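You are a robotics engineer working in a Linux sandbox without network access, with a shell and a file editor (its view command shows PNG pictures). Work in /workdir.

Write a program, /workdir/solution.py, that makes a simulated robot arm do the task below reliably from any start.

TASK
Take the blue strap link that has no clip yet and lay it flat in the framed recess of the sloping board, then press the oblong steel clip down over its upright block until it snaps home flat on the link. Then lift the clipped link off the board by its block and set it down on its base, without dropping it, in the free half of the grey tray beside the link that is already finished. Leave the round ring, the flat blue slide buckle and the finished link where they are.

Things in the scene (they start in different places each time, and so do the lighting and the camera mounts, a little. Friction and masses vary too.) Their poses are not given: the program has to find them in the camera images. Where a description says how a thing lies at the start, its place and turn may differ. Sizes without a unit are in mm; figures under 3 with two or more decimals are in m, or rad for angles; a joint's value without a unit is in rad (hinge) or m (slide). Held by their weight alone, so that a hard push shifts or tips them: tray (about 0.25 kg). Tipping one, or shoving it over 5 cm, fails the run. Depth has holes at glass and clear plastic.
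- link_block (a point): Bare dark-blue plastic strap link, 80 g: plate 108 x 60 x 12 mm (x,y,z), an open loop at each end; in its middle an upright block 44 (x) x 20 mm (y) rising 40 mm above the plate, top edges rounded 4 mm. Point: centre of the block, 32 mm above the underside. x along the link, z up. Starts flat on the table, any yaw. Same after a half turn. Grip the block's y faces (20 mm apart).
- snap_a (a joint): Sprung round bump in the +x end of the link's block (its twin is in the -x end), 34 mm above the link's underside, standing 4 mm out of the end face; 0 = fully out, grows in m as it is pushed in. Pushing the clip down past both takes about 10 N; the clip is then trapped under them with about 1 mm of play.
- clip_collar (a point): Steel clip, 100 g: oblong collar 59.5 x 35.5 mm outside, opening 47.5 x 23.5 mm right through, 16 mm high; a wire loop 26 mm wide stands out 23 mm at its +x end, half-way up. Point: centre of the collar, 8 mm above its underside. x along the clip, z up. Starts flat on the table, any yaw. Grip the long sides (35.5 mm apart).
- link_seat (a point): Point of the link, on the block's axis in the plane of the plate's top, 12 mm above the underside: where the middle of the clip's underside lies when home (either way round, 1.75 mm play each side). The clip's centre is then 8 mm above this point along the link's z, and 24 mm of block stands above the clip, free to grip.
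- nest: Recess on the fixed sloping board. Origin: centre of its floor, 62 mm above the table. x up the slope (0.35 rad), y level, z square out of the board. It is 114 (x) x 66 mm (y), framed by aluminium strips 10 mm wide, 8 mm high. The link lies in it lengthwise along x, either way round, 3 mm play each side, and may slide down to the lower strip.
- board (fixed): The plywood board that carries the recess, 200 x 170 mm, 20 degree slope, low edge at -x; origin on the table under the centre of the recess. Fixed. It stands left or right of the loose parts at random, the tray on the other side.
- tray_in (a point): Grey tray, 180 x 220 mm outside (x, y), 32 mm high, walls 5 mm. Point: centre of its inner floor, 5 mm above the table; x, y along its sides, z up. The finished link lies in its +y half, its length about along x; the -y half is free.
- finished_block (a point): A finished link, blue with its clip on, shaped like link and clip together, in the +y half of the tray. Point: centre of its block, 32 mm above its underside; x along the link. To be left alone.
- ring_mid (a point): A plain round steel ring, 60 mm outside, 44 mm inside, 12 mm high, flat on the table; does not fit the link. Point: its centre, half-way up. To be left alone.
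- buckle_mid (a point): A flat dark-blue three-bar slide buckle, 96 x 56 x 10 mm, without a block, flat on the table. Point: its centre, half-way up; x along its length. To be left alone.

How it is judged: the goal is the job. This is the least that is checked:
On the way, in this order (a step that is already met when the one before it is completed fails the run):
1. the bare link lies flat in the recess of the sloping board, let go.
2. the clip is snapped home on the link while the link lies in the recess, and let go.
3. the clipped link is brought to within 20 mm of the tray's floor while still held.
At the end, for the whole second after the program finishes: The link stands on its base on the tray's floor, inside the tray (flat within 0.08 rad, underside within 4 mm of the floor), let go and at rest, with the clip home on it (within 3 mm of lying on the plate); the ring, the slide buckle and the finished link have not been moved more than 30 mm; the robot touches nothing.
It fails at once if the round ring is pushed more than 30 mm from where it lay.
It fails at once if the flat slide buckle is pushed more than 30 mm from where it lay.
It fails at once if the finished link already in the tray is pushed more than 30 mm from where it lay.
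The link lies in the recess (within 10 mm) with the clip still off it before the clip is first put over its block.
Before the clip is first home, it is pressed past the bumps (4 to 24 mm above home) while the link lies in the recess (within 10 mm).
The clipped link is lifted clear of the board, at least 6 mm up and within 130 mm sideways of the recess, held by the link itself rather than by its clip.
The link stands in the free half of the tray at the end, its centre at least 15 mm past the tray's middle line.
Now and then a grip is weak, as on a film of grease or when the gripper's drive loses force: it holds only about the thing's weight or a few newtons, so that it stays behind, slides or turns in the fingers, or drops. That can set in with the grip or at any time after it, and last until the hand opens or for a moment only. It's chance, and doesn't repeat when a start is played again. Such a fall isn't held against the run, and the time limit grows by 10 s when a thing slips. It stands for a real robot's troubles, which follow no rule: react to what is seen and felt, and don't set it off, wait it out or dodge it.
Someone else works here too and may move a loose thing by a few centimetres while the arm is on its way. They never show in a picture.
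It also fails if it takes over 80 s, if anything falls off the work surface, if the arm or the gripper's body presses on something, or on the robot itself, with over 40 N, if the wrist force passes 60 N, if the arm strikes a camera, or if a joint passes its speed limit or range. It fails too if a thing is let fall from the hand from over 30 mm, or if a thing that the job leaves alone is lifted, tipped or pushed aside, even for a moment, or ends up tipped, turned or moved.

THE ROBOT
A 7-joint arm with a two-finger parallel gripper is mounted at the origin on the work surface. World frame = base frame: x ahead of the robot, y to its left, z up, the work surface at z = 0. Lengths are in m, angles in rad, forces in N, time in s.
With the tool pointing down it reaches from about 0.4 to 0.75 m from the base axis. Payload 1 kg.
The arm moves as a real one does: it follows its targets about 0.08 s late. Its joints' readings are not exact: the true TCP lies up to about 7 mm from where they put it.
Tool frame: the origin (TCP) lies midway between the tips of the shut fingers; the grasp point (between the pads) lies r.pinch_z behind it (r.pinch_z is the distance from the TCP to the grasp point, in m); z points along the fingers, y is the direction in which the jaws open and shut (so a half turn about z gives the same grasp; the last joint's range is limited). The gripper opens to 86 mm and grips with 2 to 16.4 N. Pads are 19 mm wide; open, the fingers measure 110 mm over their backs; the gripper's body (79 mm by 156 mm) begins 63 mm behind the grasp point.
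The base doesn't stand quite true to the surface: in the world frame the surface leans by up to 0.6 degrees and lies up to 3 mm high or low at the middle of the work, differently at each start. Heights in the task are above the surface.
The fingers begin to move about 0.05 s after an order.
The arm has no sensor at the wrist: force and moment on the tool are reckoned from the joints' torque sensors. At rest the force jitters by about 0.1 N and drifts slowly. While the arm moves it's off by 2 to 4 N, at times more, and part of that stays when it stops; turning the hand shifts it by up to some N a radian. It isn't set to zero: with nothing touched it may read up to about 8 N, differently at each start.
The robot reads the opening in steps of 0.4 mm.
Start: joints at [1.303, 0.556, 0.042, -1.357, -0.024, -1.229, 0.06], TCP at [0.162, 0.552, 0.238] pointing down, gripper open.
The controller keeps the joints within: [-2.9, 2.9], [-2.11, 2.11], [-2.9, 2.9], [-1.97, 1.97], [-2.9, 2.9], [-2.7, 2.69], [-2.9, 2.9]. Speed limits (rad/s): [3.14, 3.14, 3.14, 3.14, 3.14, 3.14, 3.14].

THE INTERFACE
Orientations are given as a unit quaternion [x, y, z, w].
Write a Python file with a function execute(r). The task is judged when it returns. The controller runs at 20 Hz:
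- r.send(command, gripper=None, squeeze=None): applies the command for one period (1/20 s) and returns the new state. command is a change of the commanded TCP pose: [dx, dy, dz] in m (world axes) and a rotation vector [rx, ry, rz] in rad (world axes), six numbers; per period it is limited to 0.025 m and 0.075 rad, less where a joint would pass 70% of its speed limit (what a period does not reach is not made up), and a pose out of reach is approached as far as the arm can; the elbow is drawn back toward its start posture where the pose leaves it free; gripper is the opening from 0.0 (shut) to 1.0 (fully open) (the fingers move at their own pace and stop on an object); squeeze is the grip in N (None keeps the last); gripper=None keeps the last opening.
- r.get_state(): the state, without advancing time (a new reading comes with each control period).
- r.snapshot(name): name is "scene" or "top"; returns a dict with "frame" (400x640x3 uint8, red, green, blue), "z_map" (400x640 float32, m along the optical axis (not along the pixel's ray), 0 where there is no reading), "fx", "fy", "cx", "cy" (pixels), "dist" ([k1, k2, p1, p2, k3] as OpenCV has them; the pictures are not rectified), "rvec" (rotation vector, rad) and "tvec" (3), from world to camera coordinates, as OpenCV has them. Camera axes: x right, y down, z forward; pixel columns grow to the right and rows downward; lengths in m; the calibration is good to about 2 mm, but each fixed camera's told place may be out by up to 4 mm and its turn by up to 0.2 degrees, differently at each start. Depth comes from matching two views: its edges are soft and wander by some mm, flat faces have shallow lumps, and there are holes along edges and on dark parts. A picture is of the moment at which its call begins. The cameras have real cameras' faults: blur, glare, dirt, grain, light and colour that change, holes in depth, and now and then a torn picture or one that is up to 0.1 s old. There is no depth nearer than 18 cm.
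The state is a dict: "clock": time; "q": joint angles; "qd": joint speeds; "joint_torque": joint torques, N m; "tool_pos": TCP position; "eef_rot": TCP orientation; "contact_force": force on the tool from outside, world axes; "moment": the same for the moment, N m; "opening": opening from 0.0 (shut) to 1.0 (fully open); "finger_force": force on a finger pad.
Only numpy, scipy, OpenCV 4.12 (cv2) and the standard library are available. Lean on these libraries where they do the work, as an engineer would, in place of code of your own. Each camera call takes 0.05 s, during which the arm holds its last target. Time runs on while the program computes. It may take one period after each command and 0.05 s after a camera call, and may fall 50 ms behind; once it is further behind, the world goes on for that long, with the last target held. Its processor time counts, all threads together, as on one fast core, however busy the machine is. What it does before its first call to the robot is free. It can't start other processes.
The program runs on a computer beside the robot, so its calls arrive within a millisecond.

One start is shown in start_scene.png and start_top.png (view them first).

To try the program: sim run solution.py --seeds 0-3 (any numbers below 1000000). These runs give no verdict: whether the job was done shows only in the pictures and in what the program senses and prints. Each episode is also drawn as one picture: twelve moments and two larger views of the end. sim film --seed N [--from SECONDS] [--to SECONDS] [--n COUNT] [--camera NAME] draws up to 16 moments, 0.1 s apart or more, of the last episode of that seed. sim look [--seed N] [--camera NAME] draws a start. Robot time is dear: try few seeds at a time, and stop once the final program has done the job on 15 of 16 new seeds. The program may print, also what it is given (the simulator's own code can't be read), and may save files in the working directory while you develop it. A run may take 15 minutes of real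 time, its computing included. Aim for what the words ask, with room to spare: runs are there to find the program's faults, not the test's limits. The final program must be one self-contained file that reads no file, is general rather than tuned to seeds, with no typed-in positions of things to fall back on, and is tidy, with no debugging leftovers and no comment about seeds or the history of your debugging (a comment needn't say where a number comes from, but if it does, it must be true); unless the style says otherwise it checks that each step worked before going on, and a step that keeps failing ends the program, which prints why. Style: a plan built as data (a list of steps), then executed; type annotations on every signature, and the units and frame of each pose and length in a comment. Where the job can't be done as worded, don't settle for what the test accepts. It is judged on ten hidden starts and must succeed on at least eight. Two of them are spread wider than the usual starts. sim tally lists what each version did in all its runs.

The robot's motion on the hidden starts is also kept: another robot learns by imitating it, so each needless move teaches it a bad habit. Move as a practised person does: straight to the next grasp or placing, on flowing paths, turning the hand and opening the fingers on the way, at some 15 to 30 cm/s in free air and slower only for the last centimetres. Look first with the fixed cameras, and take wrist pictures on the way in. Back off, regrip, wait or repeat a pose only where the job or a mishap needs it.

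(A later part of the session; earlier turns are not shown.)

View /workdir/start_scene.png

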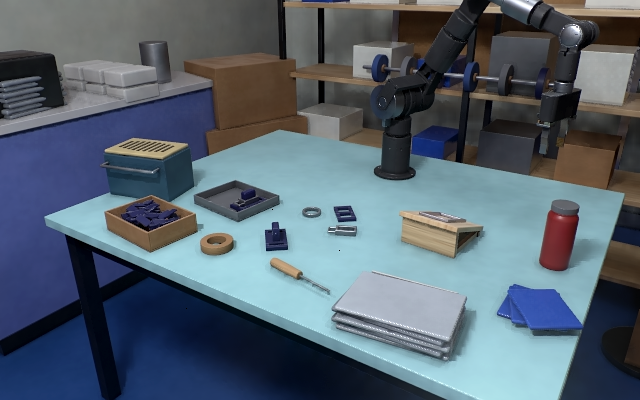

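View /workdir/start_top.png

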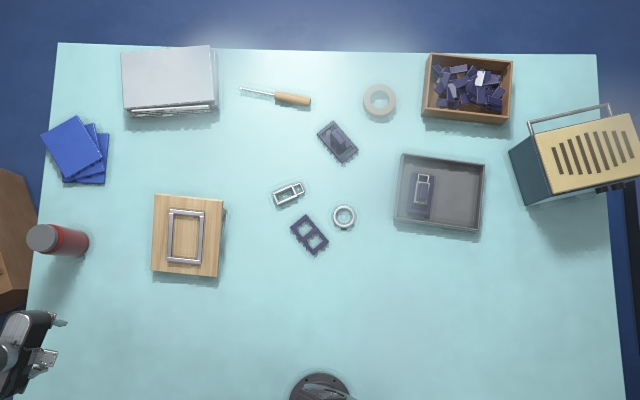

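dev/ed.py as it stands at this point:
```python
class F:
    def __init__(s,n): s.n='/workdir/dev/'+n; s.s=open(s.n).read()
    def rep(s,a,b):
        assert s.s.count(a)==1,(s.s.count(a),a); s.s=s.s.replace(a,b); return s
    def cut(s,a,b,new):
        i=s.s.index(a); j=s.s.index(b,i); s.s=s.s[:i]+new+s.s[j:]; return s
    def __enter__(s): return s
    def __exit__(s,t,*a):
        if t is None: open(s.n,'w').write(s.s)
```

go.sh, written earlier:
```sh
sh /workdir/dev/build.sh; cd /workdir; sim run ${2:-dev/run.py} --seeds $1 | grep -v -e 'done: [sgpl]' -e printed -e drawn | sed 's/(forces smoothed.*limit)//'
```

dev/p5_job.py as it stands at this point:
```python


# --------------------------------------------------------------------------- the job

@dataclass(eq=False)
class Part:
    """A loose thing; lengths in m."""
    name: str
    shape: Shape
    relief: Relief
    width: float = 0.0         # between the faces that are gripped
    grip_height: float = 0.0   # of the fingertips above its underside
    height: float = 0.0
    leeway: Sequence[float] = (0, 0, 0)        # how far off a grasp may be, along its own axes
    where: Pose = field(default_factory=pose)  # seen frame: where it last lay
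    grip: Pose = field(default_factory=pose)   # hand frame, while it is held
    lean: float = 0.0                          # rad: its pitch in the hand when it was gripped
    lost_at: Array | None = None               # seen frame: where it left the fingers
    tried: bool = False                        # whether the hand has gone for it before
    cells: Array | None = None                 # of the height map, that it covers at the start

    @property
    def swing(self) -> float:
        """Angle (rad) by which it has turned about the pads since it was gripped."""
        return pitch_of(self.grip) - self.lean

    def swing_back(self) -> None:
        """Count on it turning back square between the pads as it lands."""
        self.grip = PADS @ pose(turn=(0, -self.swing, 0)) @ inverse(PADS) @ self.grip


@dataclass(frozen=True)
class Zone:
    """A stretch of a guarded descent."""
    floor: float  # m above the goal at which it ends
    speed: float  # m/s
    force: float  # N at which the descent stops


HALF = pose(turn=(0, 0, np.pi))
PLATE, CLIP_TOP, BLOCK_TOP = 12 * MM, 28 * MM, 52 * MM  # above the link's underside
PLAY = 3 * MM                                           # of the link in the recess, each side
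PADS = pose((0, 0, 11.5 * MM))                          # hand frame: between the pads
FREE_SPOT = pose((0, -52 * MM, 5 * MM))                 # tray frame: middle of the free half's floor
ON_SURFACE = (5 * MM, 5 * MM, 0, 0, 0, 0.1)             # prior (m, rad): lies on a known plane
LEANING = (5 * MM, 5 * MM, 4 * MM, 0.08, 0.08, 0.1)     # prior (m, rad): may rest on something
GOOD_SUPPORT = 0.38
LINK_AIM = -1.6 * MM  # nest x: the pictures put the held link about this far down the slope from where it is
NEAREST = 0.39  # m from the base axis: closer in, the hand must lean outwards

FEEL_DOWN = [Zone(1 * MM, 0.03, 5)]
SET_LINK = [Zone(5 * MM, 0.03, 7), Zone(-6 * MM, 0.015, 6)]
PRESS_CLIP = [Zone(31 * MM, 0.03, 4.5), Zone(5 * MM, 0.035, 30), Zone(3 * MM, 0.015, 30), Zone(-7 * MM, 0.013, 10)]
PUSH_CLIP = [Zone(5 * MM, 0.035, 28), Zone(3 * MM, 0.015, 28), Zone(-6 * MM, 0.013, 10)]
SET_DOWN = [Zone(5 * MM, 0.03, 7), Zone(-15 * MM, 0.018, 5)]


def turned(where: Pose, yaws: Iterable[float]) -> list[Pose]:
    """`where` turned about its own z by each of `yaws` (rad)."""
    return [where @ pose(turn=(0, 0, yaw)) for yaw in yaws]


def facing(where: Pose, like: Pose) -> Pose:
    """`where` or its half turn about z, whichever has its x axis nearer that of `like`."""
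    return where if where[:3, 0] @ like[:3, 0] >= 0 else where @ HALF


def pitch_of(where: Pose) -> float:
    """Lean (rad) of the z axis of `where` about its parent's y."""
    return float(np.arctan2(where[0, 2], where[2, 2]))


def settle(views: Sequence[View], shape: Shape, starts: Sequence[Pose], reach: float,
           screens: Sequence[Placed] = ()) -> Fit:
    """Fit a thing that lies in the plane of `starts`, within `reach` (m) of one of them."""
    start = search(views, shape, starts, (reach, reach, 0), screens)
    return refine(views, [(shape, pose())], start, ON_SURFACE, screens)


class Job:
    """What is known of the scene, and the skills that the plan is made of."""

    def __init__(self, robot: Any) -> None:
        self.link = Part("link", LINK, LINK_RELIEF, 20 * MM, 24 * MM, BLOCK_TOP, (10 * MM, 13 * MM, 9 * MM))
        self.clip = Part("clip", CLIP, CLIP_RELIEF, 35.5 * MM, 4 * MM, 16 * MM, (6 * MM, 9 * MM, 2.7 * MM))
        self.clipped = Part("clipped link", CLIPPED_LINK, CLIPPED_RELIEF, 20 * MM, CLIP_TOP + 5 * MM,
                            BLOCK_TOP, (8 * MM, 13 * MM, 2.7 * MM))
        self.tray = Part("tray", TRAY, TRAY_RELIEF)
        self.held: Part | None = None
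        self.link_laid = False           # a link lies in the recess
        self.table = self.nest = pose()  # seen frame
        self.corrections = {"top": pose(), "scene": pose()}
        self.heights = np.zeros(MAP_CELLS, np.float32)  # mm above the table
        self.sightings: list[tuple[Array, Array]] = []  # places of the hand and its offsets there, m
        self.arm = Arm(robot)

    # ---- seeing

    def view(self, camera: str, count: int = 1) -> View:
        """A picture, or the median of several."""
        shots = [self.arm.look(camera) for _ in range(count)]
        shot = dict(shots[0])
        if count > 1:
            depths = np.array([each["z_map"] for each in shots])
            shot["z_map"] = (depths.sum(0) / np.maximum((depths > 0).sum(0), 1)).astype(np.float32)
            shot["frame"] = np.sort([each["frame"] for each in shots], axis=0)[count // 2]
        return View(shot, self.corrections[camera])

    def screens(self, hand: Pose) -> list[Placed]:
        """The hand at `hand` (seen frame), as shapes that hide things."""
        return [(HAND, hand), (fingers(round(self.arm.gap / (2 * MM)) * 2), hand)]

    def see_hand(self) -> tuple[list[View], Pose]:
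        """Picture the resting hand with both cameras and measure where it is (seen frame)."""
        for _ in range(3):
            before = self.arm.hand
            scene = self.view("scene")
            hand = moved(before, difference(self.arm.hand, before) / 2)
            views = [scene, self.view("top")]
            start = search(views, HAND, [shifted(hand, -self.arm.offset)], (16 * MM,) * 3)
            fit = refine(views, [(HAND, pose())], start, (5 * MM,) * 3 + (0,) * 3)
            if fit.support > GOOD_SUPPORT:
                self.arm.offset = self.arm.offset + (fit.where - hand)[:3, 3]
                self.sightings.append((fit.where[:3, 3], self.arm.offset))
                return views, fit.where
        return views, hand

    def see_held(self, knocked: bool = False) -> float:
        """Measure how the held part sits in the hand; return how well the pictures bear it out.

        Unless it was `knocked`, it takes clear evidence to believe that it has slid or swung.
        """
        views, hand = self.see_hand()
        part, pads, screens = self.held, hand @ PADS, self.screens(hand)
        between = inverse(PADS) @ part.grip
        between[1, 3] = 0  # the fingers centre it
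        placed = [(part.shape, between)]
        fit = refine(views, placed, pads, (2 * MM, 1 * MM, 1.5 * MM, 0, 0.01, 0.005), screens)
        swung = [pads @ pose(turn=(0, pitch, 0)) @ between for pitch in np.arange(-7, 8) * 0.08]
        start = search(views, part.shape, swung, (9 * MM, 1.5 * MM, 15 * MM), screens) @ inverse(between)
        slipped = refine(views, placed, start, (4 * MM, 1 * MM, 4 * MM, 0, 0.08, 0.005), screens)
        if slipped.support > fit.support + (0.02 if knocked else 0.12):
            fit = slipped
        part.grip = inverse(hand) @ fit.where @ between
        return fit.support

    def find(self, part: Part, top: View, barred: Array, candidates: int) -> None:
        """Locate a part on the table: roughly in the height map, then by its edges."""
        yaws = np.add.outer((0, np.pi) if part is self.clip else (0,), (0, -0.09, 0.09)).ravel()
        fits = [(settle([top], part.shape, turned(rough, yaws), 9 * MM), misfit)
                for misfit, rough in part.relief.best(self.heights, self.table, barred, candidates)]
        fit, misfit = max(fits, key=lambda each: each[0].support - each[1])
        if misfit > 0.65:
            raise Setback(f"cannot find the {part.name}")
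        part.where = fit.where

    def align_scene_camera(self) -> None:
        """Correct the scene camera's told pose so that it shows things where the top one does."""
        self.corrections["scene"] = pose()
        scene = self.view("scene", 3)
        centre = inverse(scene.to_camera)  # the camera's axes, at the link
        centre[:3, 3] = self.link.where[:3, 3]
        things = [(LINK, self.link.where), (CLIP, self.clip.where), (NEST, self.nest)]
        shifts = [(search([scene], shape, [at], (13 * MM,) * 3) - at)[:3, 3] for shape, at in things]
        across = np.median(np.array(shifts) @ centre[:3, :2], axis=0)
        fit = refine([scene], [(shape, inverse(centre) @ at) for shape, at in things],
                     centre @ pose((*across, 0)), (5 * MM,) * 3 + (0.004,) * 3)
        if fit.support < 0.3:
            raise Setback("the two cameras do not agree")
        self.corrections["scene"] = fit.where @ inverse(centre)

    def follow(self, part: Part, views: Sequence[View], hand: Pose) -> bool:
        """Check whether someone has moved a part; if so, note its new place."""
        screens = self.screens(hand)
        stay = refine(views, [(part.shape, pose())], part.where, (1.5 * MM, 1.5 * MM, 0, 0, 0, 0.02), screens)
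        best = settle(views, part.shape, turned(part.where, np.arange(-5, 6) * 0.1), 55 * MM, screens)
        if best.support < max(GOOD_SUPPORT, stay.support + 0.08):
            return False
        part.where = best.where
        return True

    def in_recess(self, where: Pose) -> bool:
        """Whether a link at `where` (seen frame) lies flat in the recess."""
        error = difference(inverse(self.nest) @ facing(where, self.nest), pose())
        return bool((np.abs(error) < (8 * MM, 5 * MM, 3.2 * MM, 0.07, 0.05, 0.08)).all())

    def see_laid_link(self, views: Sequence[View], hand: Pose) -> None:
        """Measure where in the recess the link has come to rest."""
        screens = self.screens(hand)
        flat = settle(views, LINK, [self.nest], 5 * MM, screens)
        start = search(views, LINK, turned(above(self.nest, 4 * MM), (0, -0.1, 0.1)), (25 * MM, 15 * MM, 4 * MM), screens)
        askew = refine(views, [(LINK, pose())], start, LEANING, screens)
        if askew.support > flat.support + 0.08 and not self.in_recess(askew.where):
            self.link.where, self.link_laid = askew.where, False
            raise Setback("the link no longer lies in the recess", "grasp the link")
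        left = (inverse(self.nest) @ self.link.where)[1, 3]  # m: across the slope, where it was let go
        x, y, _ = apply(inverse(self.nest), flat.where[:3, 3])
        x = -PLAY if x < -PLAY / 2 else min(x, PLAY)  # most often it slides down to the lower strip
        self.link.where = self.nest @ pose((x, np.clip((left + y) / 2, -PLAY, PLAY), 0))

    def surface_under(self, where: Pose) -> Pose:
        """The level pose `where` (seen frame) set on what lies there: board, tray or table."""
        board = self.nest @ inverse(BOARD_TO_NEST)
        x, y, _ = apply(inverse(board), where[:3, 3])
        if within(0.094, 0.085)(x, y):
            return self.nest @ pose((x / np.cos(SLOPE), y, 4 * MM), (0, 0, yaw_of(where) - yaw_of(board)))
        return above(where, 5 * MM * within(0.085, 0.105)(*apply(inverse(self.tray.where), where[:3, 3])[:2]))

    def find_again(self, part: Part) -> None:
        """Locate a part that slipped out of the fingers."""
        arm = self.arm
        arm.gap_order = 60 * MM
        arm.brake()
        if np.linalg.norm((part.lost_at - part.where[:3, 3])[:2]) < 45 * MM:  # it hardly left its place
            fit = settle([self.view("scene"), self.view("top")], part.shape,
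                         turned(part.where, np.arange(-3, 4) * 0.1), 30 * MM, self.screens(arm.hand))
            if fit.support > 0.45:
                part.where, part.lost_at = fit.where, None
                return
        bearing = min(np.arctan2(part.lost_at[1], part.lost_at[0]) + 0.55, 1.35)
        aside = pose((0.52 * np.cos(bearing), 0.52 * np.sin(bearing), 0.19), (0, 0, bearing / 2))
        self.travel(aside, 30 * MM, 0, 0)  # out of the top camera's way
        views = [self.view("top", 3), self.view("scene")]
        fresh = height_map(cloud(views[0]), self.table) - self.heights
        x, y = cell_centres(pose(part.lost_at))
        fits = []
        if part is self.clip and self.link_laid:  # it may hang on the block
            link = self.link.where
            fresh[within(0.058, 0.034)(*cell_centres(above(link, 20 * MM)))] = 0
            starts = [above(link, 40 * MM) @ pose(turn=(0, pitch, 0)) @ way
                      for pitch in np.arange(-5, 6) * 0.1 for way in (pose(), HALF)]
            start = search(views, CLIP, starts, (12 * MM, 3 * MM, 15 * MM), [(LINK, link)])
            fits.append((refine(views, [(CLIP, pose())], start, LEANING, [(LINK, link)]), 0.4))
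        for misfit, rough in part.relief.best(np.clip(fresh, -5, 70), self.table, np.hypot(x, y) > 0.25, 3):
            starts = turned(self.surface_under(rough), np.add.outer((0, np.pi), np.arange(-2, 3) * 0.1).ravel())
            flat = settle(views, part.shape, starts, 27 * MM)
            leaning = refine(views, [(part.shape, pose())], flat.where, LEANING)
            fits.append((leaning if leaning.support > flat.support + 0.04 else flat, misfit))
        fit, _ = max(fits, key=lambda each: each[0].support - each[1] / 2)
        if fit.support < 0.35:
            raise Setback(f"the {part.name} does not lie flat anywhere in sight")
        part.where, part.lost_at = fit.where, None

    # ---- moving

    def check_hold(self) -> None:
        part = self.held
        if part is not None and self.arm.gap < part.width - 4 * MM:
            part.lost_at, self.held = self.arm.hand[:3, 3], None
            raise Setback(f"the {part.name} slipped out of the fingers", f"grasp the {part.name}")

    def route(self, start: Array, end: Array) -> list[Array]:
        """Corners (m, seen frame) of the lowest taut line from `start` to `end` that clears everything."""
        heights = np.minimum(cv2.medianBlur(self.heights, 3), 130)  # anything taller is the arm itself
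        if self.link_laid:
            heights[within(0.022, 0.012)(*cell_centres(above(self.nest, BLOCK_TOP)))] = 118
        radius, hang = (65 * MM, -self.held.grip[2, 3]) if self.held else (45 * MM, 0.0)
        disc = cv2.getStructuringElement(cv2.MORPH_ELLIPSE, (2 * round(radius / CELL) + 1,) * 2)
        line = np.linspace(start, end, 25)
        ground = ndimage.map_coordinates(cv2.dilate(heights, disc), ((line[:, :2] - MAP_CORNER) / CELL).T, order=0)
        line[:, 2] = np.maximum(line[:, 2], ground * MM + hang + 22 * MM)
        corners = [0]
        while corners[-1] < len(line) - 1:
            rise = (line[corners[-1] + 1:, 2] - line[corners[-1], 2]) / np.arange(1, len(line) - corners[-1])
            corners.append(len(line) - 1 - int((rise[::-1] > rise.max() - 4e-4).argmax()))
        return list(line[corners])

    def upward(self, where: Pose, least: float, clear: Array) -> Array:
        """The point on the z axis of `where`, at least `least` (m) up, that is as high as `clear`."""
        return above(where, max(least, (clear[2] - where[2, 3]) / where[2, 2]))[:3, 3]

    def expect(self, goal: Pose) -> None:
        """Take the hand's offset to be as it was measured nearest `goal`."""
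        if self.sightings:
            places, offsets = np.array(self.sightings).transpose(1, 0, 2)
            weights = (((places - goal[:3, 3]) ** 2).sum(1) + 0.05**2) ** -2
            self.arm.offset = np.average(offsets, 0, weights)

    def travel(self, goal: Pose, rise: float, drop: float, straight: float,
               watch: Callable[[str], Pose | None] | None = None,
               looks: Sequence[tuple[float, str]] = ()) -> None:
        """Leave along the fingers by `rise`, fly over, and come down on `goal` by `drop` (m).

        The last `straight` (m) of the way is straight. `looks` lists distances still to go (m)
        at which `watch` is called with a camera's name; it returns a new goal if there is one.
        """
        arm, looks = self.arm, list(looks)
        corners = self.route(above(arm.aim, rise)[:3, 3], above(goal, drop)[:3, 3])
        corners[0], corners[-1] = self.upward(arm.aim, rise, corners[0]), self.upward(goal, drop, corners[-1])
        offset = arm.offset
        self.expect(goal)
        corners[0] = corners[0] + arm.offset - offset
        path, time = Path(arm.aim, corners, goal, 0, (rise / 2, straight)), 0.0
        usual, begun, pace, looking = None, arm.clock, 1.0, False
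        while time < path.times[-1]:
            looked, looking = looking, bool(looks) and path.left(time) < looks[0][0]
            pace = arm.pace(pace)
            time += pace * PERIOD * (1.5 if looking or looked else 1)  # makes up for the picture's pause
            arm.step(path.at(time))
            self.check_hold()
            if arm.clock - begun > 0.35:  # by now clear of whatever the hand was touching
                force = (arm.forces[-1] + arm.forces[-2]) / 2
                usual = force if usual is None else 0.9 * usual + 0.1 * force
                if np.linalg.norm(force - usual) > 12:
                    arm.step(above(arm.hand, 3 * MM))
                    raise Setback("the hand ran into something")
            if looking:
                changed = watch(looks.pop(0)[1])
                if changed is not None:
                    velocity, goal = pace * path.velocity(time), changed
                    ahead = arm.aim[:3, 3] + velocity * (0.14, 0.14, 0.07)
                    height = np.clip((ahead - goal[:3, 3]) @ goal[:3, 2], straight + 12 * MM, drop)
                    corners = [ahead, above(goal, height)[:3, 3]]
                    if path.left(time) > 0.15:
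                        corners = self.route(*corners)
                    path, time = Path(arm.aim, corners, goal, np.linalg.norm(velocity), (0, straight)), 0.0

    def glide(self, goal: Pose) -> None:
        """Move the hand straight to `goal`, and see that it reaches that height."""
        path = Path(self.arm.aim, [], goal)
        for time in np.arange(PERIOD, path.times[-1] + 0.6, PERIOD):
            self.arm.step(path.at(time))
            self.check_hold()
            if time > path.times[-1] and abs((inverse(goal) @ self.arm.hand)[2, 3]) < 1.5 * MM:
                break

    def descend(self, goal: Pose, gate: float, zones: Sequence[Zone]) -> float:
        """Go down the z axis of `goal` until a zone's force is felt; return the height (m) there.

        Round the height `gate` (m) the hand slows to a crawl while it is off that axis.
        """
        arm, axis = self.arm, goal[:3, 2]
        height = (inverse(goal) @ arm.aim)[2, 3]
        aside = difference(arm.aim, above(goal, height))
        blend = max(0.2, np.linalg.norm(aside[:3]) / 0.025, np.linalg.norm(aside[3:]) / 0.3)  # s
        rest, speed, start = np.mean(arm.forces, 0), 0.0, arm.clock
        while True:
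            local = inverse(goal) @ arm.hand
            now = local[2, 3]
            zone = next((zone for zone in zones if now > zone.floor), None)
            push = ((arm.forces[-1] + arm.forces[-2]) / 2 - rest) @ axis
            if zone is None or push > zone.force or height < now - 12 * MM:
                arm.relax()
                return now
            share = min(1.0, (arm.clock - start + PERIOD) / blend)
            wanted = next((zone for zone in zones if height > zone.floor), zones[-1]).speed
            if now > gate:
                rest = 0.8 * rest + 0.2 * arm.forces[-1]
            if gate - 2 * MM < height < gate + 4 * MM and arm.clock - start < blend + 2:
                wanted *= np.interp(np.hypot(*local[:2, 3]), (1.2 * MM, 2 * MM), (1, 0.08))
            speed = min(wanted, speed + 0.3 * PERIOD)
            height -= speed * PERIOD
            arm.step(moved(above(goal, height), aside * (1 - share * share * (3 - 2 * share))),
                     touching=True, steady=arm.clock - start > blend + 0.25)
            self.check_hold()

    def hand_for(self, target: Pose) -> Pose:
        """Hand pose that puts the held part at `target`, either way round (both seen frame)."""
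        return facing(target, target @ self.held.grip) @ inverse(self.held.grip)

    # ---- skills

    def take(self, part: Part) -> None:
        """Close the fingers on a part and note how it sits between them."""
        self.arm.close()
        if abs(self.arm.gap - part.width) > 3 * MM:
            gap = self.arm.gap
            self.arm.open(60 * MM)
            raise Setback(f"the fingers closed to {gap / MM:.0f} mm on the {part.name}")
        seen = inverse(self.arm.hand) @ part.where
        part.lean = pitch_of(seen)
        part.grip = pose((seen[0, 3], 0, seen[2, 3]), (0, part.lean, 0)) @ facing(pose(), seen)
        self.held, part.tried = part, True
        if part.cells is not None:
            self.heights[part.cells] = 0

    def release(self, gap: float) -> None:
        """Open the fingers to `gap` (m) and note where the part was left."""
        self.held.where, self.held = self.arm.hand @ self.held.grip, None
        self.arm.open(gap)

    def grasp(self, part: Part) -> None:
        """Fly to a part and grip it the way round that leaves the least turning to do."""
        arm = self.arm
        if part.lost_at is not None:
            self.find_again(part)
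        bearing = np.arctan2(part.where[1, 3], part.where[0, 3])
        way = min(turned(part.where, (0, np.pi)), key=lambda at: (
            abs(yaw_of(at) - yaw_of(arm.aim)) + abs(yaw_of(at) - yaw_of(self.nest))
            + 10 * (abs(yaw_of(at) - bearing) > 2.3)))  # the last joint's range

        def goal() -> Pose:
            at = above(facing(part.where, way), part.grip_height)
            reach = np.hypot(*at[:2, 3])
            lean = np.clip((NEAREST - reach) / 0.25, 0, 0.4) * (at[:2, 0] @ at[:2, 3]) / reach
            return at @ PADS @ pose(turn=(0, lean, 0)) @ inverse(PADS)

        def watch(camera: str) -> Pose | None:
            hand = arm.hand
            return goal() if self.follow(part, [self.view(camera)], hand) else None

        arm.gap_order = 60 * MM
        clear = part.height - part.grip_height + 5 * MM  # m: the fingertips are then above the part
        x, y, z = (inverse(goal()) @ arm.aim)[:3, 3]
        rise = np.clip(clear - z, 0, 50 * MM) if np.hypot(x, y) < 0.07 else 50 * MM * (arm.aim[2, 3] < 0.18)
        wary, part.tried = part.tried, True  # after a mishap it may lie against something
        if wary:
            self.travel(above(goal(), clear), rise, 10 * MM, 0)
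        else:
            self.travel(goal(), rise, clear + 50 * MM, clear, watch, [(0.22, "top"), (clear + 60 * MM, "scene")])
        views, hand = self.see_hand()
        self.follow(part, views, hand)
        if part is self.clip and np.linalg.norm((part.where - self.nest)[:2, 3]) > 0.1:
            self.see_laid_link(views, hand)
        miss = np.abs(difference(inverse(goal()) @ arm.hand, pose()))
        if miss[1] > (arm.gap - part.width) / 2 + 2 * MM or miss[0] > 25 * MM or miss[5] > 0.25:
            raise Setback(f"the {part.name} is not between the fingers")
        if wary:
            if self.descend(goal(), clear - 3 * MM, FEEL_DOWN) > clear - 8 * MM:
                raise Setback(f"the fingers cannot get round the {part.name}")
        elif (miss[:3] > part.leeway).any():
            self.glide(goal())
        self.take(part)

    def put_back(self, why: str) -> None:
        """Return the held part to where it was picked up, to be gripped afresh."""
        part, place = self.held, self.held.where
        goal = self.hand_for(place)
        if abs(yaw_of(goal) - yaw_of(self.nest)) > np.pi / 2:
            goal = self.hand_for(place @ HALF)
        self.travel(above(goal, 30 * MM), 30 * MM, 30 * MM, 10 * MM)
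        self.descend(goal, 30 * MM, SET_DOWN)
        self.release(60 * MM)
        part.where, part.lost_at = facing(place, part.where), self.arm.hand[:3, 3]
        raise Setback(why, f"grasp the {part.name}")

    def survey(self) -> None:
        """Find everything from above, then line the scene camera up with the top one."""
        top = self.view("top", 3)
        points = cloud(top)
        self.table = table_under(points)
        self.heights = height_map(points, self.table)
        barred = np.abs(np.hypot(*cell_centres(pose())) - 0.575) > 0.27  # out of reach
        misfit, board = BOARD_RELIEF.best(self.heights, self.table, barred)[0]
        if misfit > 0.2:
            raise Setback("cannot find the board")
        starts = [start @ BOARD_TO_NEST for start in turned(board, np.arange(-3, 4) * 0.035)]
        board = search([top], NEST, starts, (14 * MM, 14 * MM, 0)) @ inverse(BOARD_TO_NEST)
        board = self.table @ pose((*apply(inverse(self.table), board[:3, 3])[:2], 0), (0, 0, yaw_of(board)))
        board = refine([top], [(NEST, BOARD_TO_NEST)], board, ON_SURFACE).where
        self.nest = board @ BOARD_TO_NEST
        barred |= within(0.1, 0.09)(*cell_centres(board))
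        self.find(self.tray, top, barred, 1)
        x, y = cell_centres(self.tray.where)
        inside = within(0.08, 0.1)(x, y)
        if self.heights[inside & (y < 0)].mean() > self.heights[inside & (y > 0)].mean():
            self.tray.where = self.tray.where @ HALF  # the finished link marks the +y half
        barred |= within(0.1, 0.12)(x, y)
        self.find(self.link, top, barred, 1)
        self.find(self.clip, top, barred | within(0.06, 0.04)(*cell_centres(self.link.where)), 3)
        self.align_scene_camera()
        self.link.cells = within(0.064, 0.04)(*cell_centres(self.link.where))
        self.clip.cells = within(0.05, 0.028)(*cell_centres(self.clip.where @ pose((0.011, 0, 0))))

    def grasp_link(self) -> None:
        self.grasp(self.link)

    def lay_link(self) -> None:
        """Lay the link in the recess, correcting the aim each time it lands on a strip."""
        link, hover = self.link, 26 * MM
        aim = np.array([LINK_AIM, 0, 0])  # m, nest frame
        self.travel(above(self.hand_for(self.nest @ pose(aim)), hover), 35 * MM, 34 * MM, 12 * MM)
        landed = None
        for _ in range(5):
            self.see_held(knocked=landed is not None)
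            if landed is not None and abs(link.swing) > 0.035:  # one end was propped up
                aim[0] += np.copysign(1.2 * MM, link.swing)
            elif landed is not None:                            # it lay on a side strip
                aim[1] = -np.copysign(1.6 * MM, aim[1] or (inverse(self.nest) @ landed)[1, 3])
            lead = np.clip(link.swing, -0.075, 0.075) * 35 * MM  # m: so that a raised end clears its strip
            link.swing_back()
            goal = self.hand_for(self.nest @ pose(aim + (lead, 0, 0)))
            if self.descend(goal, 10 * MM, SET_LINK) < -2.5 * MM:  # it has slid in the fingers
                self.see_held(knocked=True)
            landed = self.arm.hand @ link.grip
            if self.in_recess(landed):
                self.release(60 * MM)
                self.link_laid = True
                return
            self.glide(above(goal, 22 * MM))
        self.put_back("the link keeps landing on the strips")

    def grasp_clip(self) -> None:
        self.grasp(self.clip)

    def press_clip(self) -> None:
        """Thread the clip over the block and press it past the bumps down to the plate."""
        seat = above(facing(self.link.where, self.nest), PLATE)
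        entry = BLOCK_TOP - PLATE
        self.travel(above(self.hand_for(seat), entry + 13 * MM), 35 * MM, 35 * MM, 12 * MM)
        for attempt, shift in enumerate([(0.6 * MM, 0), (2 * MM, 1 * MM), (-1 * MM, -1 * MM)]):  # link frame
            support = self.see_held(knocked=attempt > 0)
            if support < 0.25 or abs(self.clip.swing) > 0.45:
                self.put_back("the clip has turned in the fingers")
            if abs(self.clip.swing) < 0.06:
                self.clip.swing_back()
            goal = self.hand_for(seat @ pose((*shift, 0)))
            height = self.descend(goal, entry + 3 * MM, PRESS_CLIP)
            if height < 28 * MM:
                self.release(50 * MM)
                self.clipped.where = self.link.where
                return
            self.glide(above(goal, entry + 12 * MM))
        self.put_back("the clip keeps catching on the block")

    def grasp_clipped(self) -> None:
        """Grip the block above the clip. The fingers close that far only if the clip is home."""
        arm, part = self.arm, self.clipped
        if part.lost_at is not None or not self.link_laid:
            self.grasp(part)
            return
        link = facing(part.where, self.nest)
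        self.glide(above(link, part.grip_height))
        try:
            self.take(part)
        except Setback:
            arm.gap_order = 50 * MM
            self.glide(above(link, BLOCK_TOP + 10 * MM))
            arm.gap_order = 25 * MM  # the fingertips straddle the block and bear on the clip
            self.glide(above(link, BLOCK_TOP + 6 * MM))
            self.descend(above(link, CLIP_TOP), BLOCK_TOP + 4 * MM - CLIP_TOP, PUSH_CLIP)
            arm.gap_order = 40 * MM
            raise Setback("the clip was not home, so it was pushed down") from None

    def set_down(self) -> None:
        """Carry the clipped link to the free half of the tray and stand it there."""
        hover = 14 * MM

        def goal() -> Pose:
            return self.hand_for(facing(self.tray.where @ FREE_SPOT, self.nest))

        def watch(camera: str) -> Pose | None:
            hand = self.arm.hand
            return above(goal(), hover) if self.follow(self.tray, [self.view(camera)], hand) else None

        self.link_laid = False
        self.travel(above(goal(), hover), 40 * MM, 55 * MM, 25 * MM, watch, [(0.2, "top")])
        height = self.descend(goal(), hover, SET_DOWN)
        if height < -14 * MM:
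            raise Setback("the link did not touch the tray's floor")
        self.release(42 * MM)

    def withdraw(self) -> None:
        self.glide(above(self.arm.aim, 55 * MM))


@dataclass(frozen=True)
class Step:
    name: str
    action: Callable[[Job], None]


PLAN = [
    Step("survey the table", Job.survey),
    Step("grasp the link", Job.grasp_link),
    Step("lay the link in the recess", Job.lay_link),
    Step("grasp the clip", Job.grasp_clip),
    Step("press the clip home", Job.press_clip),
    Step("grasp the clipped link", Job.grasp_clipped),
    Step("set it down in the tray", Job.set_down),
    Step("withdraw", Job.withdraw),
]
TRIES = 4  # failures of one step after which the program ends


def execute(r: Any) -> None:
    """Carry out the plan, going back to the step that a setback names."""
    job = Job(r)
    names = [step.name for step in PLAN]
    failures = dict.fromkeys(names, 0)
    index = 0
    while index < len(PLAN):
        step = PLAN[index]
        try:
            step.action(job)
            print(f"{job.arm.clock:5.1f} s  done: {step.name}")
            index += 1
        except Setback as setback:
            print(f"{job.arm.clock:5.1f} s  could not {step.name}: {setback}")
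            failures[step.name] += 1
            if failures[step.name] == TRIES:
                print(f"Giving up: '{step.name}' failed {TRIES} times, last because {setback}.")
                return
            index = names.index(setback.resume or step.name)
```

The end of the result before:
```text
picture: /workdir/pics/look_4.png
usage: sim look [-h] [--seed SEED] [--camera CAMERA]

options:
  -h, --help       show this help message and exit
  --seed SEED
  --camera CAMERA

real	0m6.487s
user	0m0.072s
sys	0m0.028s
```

```bash
cd /workdir && mkdir -p pics/l && for s in $(seq 200 247); do p=$(sim look --seed $s --camera top | sed 's/picture: //'); mv $p pics/l/$s.png; done; python3 - <<'E'
import cv2,numpy as np
ims=[]
for s in range(200,248):
    im=cv2.imread(f'/workdir/pics/l/{s}.png'); sh=im.shape; im=cv2.resize(im,(320,200),interpolation=cv2.INTER_AREA); cv2.putText(im,str(s),(3,15),0,.5,(0,255,255)); ims.append(im)
print(sh); cv2.imwrite('/workdir/pics/looks.png',np.vstack([np.hstack(ims[i:i+6]) for i in range(0,48,6)]))
E
```

View /workdir/pics/looks.png

```text
(400, 640, 3)
```

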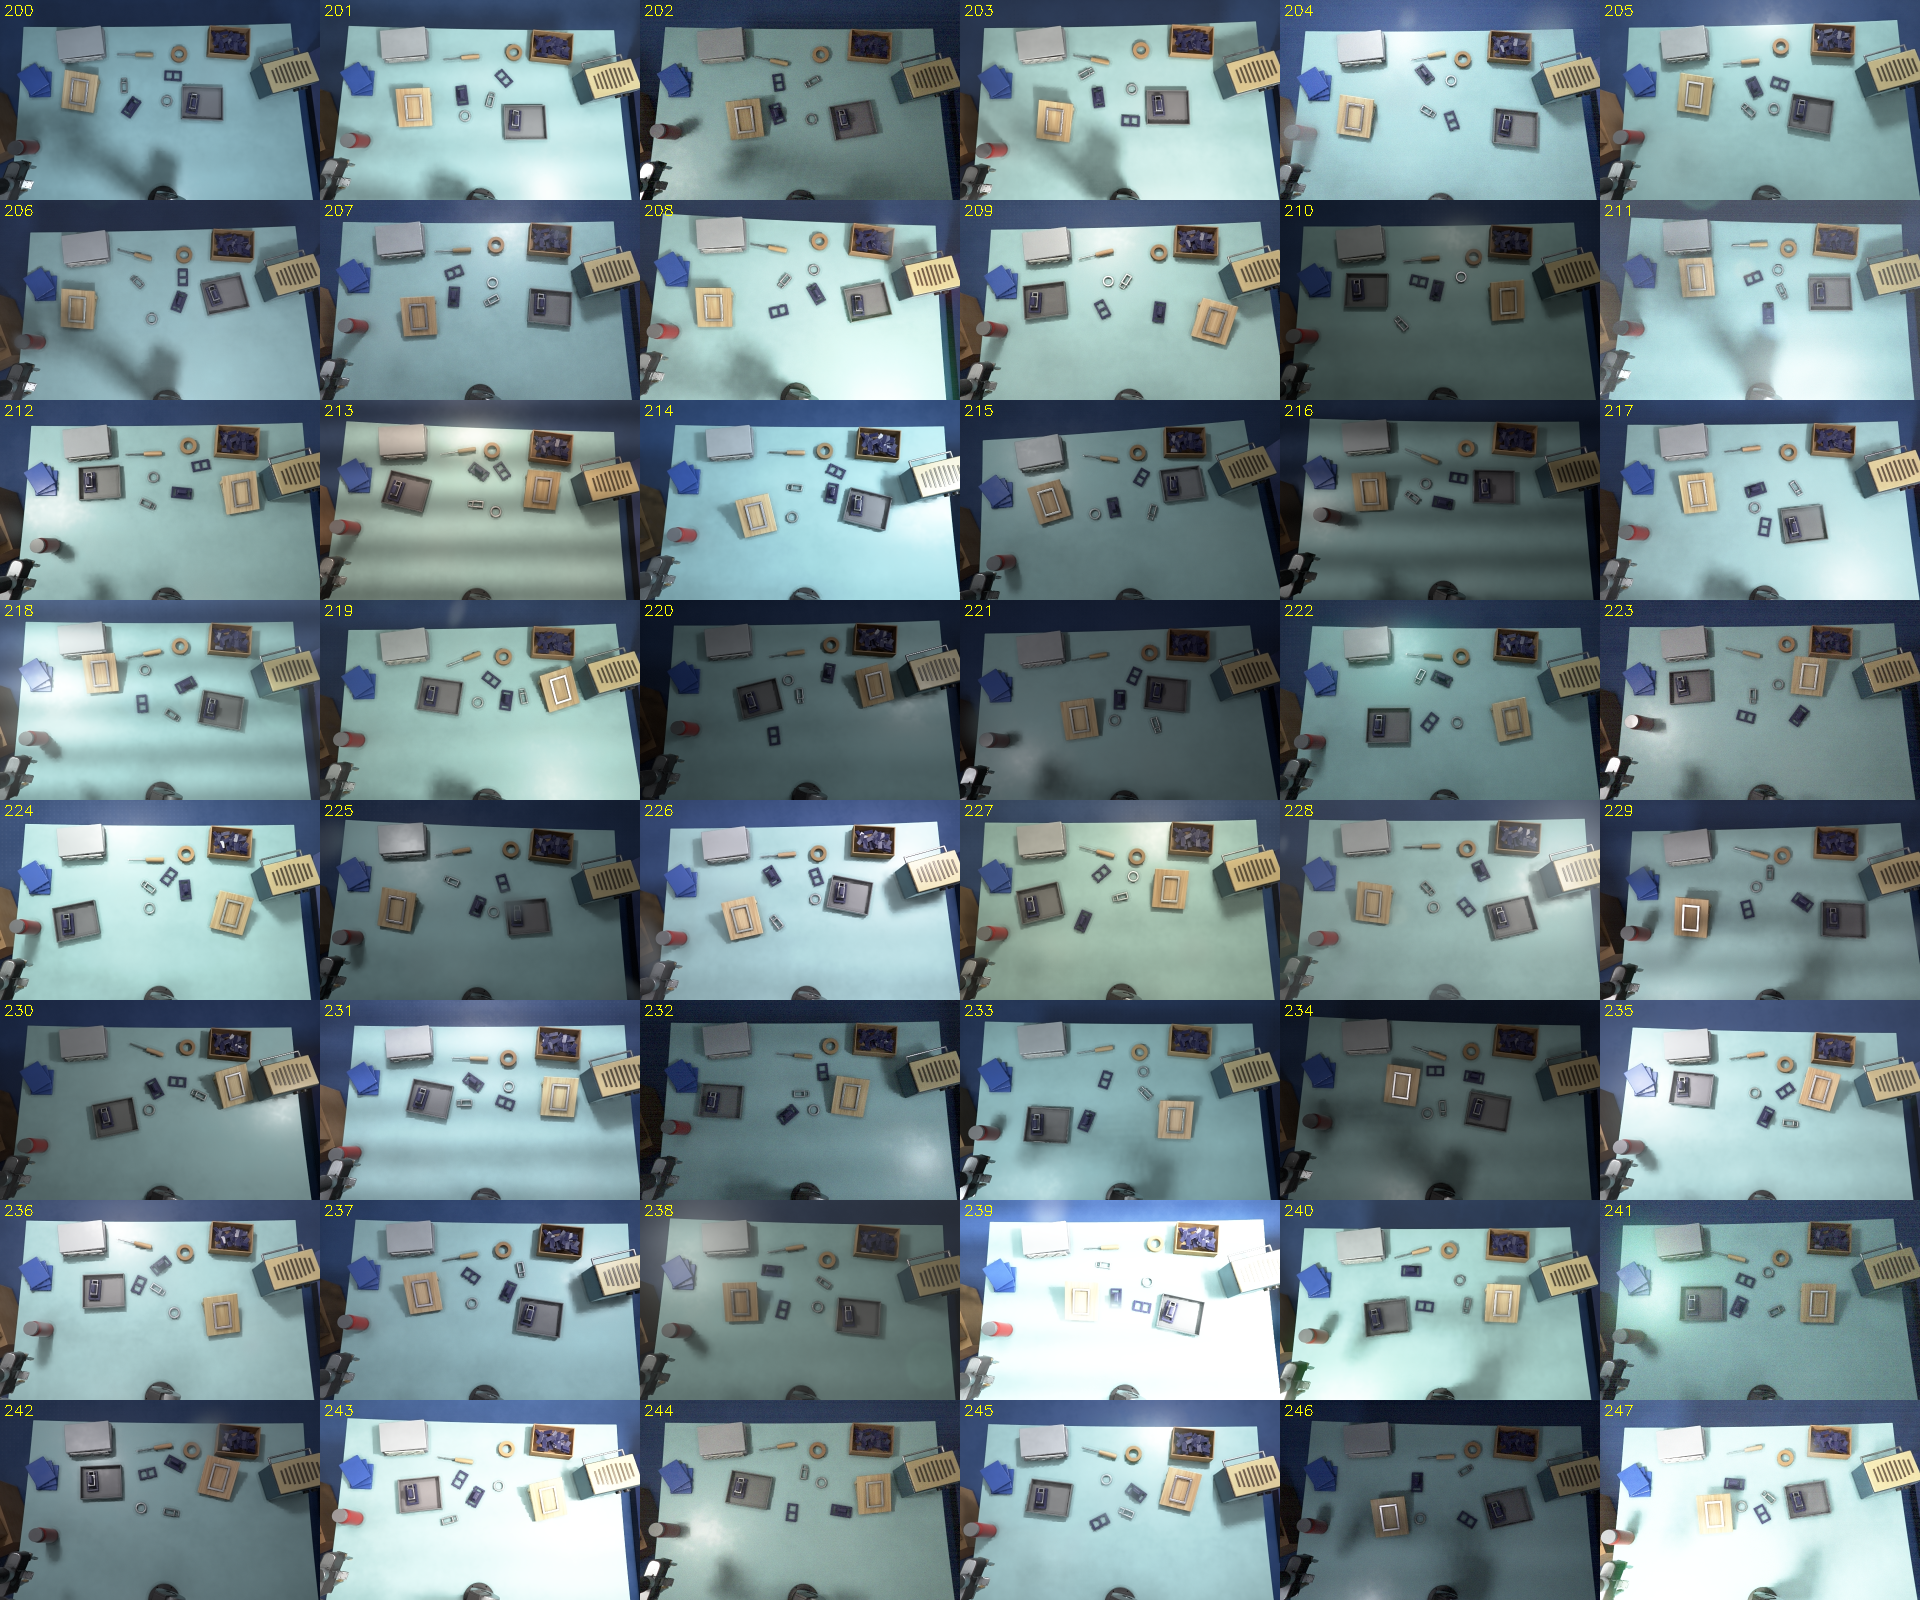

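```bash
cd /workdir/dev && cat > p0_head.py <<'E'
"""Lay a strap link in the sloping recess, snap its clip on, and stand it in the tray.

PLAN, at the end of the file, lists the steps and `execute` carries them out. A step that does
not work raises a Setback, which names the step to go back to.

Things are found roughly in a height map made from the top camera's depth, then exactly by fitting
the edges of their shapes to the pictures. The hand and what it holds are measured in the same way
just before each insertion, so the errors of the joints' readings and of the cameras' mounts drop
out. Contacts are made slowly and end on a force.

Units are m, rad, s and N unless a comment says mm or pixels. The frames:
  world  the robot's base frame, as its joints report it
  seen   the world as the top camera reports it; every pose is in this frame unless said otherwise
  hand   origin at the TCP, x as the tool's x, z from the fingertips towards the wrist
  part   (link, clip, tray) origin in the middle of the underside, axes as the task gives them
  nest   origin in the middle of the recess's floor, x up the slope, z out of the board
"""
E
python3 - <<'E'
from ed import F
with F('p5_job.py') as f:
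    f.rep("(1.5 if looking or looked else 1)","(1.3 if looking or looked else 1)")
    f.rep('''    def see_held(self, knocked: bool = False) -> float:
        """Measure how the held part sits in the hand; return how well the pictures bear it out.
''','''    def see_held(self, knocked: bool) -> None:
        """Measure how the held part sits in the hand.
''')
    f.rep("        return fit.support\n","")
    f.rep("support = self.see_held(knocked=attempt > 0)\n            if support < 0.25 or abs","self.see_held(knocked=attempt > 0)\n            if abs")
    f.rep('''    def withdraw(self) -> None:
        self.glide(above(self.arm.aim, 55 * MM))
''','''    def withdraw(self) -> None:
        self.glide(above(self.arm.aim, 55 * MM))

    def check_tray(self) -> None:
        """See that the link stands in the free half of the tray."""
        spot = facing(self.tray.where @ FREE_SPOT, self.clipped.where)
        screens = [*self.screens(self.arm.hand), (TRAY, self.tray.where)]
        if settle([self.view("scene"), self.view("top")], CLIPPED_LINK, [spot], 18 * MM, screens).support < 0.2:
            raise Setback("no link can be seen standing in the free half")
''')
    f.rep('''    Step("withdraw", Job.withdraw),
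''','''    Step("withdraw", Job.withdraw),
    Step("check the tray", Job.check_tray),
''')
E
sh go.sh 202,239,219,230,214,243,234,229 | tee ../out.txt
```

```text
seed 202: ran (24.13 s, 0.23 s of it while the program computed)
  peaks : {'wrist_N': 15.26, 'joint_speed': 0.53}
      7.2 stop link 0.6
      16.3 stop clip 0.7
      21.8 stop clipped link 3.9
     22.7 s  done: withdraw
     22.8 s  done: check the tray
    log 42_27_20123
seed 239: ran (24.63 s, 0.28 s of it while the program computed)
  peaks : {'wrist_N': 18.54, 'joint_speed': 0.49}; upsets: ['link was moved 24 mm at 2.1 s']
      7.3 stop link 1.4
      13.9 stop clip 39.5
      17.0 stop clip 0.4
      22.3 stop clipped link -1.7
     23.2 s  done: withdraw
     23.3 s  done: check the tray
    log 49_21_20130
seed 219: ran (21.99 s, 0.24 s of it while the program computed)
  peaks : {'wrist_N': 13.33, 'joint_speed': 0.38}; upsets: ['link was moved 19 mm at 2.7 s']
      8.1 stop link 1.4
      14.8 stop clip 0.8
      19.7 stop clipped link 0.9
     20.6 s  done: withdraw
     20.7 s  done: check the tray
    log 56_-38_20118
seed 230: ran (22.27 s, 0.28 s of it while the program computed)
  peaks : {'wrist_N': 12.14, 'joint_speed': 0.27}
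      8.5 stop link 1.0
      15.1 stop clip 0.2
      20.0 stop clipped link 1.9
     20.9 s  done: withdraw
     21.0 s  done: check the tray
    log 58_-38_20119
seed 214: ran (25.21 s, 0.21 s of it while the program computed)
  peaks : {'wrist_N': 17.51, 'joint_speed': 0.45}; upsets: ['link was moved 24 mm at 2.9 s']
      9.4 stop link 1.8
      17.2 stop clip 1.7
      22.9 stop clipped link -3.5
     23.8 s  done: withdraw
     23.9 s  done: check the tray
    log 42_24_20228
seed 243: ran (24.99 s, 0.19 s of it while the program computed)
  peaks : {'wrist_N': 14.37, 'joint_speed': 0.46}
      7.9 stop link 0.7
      17.6 stop clip 1.2
      22.7 stop clipped link 0.7
     23.6 s  done: withdraw
     23.7 s  done: check the tray
    log 50_-34_20230
seed 234: ran (23.22 s, 0.22 s of it while the program computed)
  peaks : {'wrist_N': 14.52, 'joint_speed': 0.51}; upsets: ['link was moved 15 mm at 3.4 s']
      9.1 stop link 1.6
      16.0 stop clip 0.8
      20.9 stop clipped link -0.8
     21.8 s  done: withdraw
     21.9 s  done: check the tray
    log 56_21_20230
seed 229: ran (27.3 s, 0.2 s of it while the program computed)
  peaks : {'wrist_N': 14.89, 'joint_speed': 0.47}
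      9.8 stop link 2.2
      18.4 stop clip 0.1
      25.0 stop clipped link -0.7
     25.9 s  done: withdraw
     26.0 s  done: check the tray
    log 43_39_20250
8 run
```

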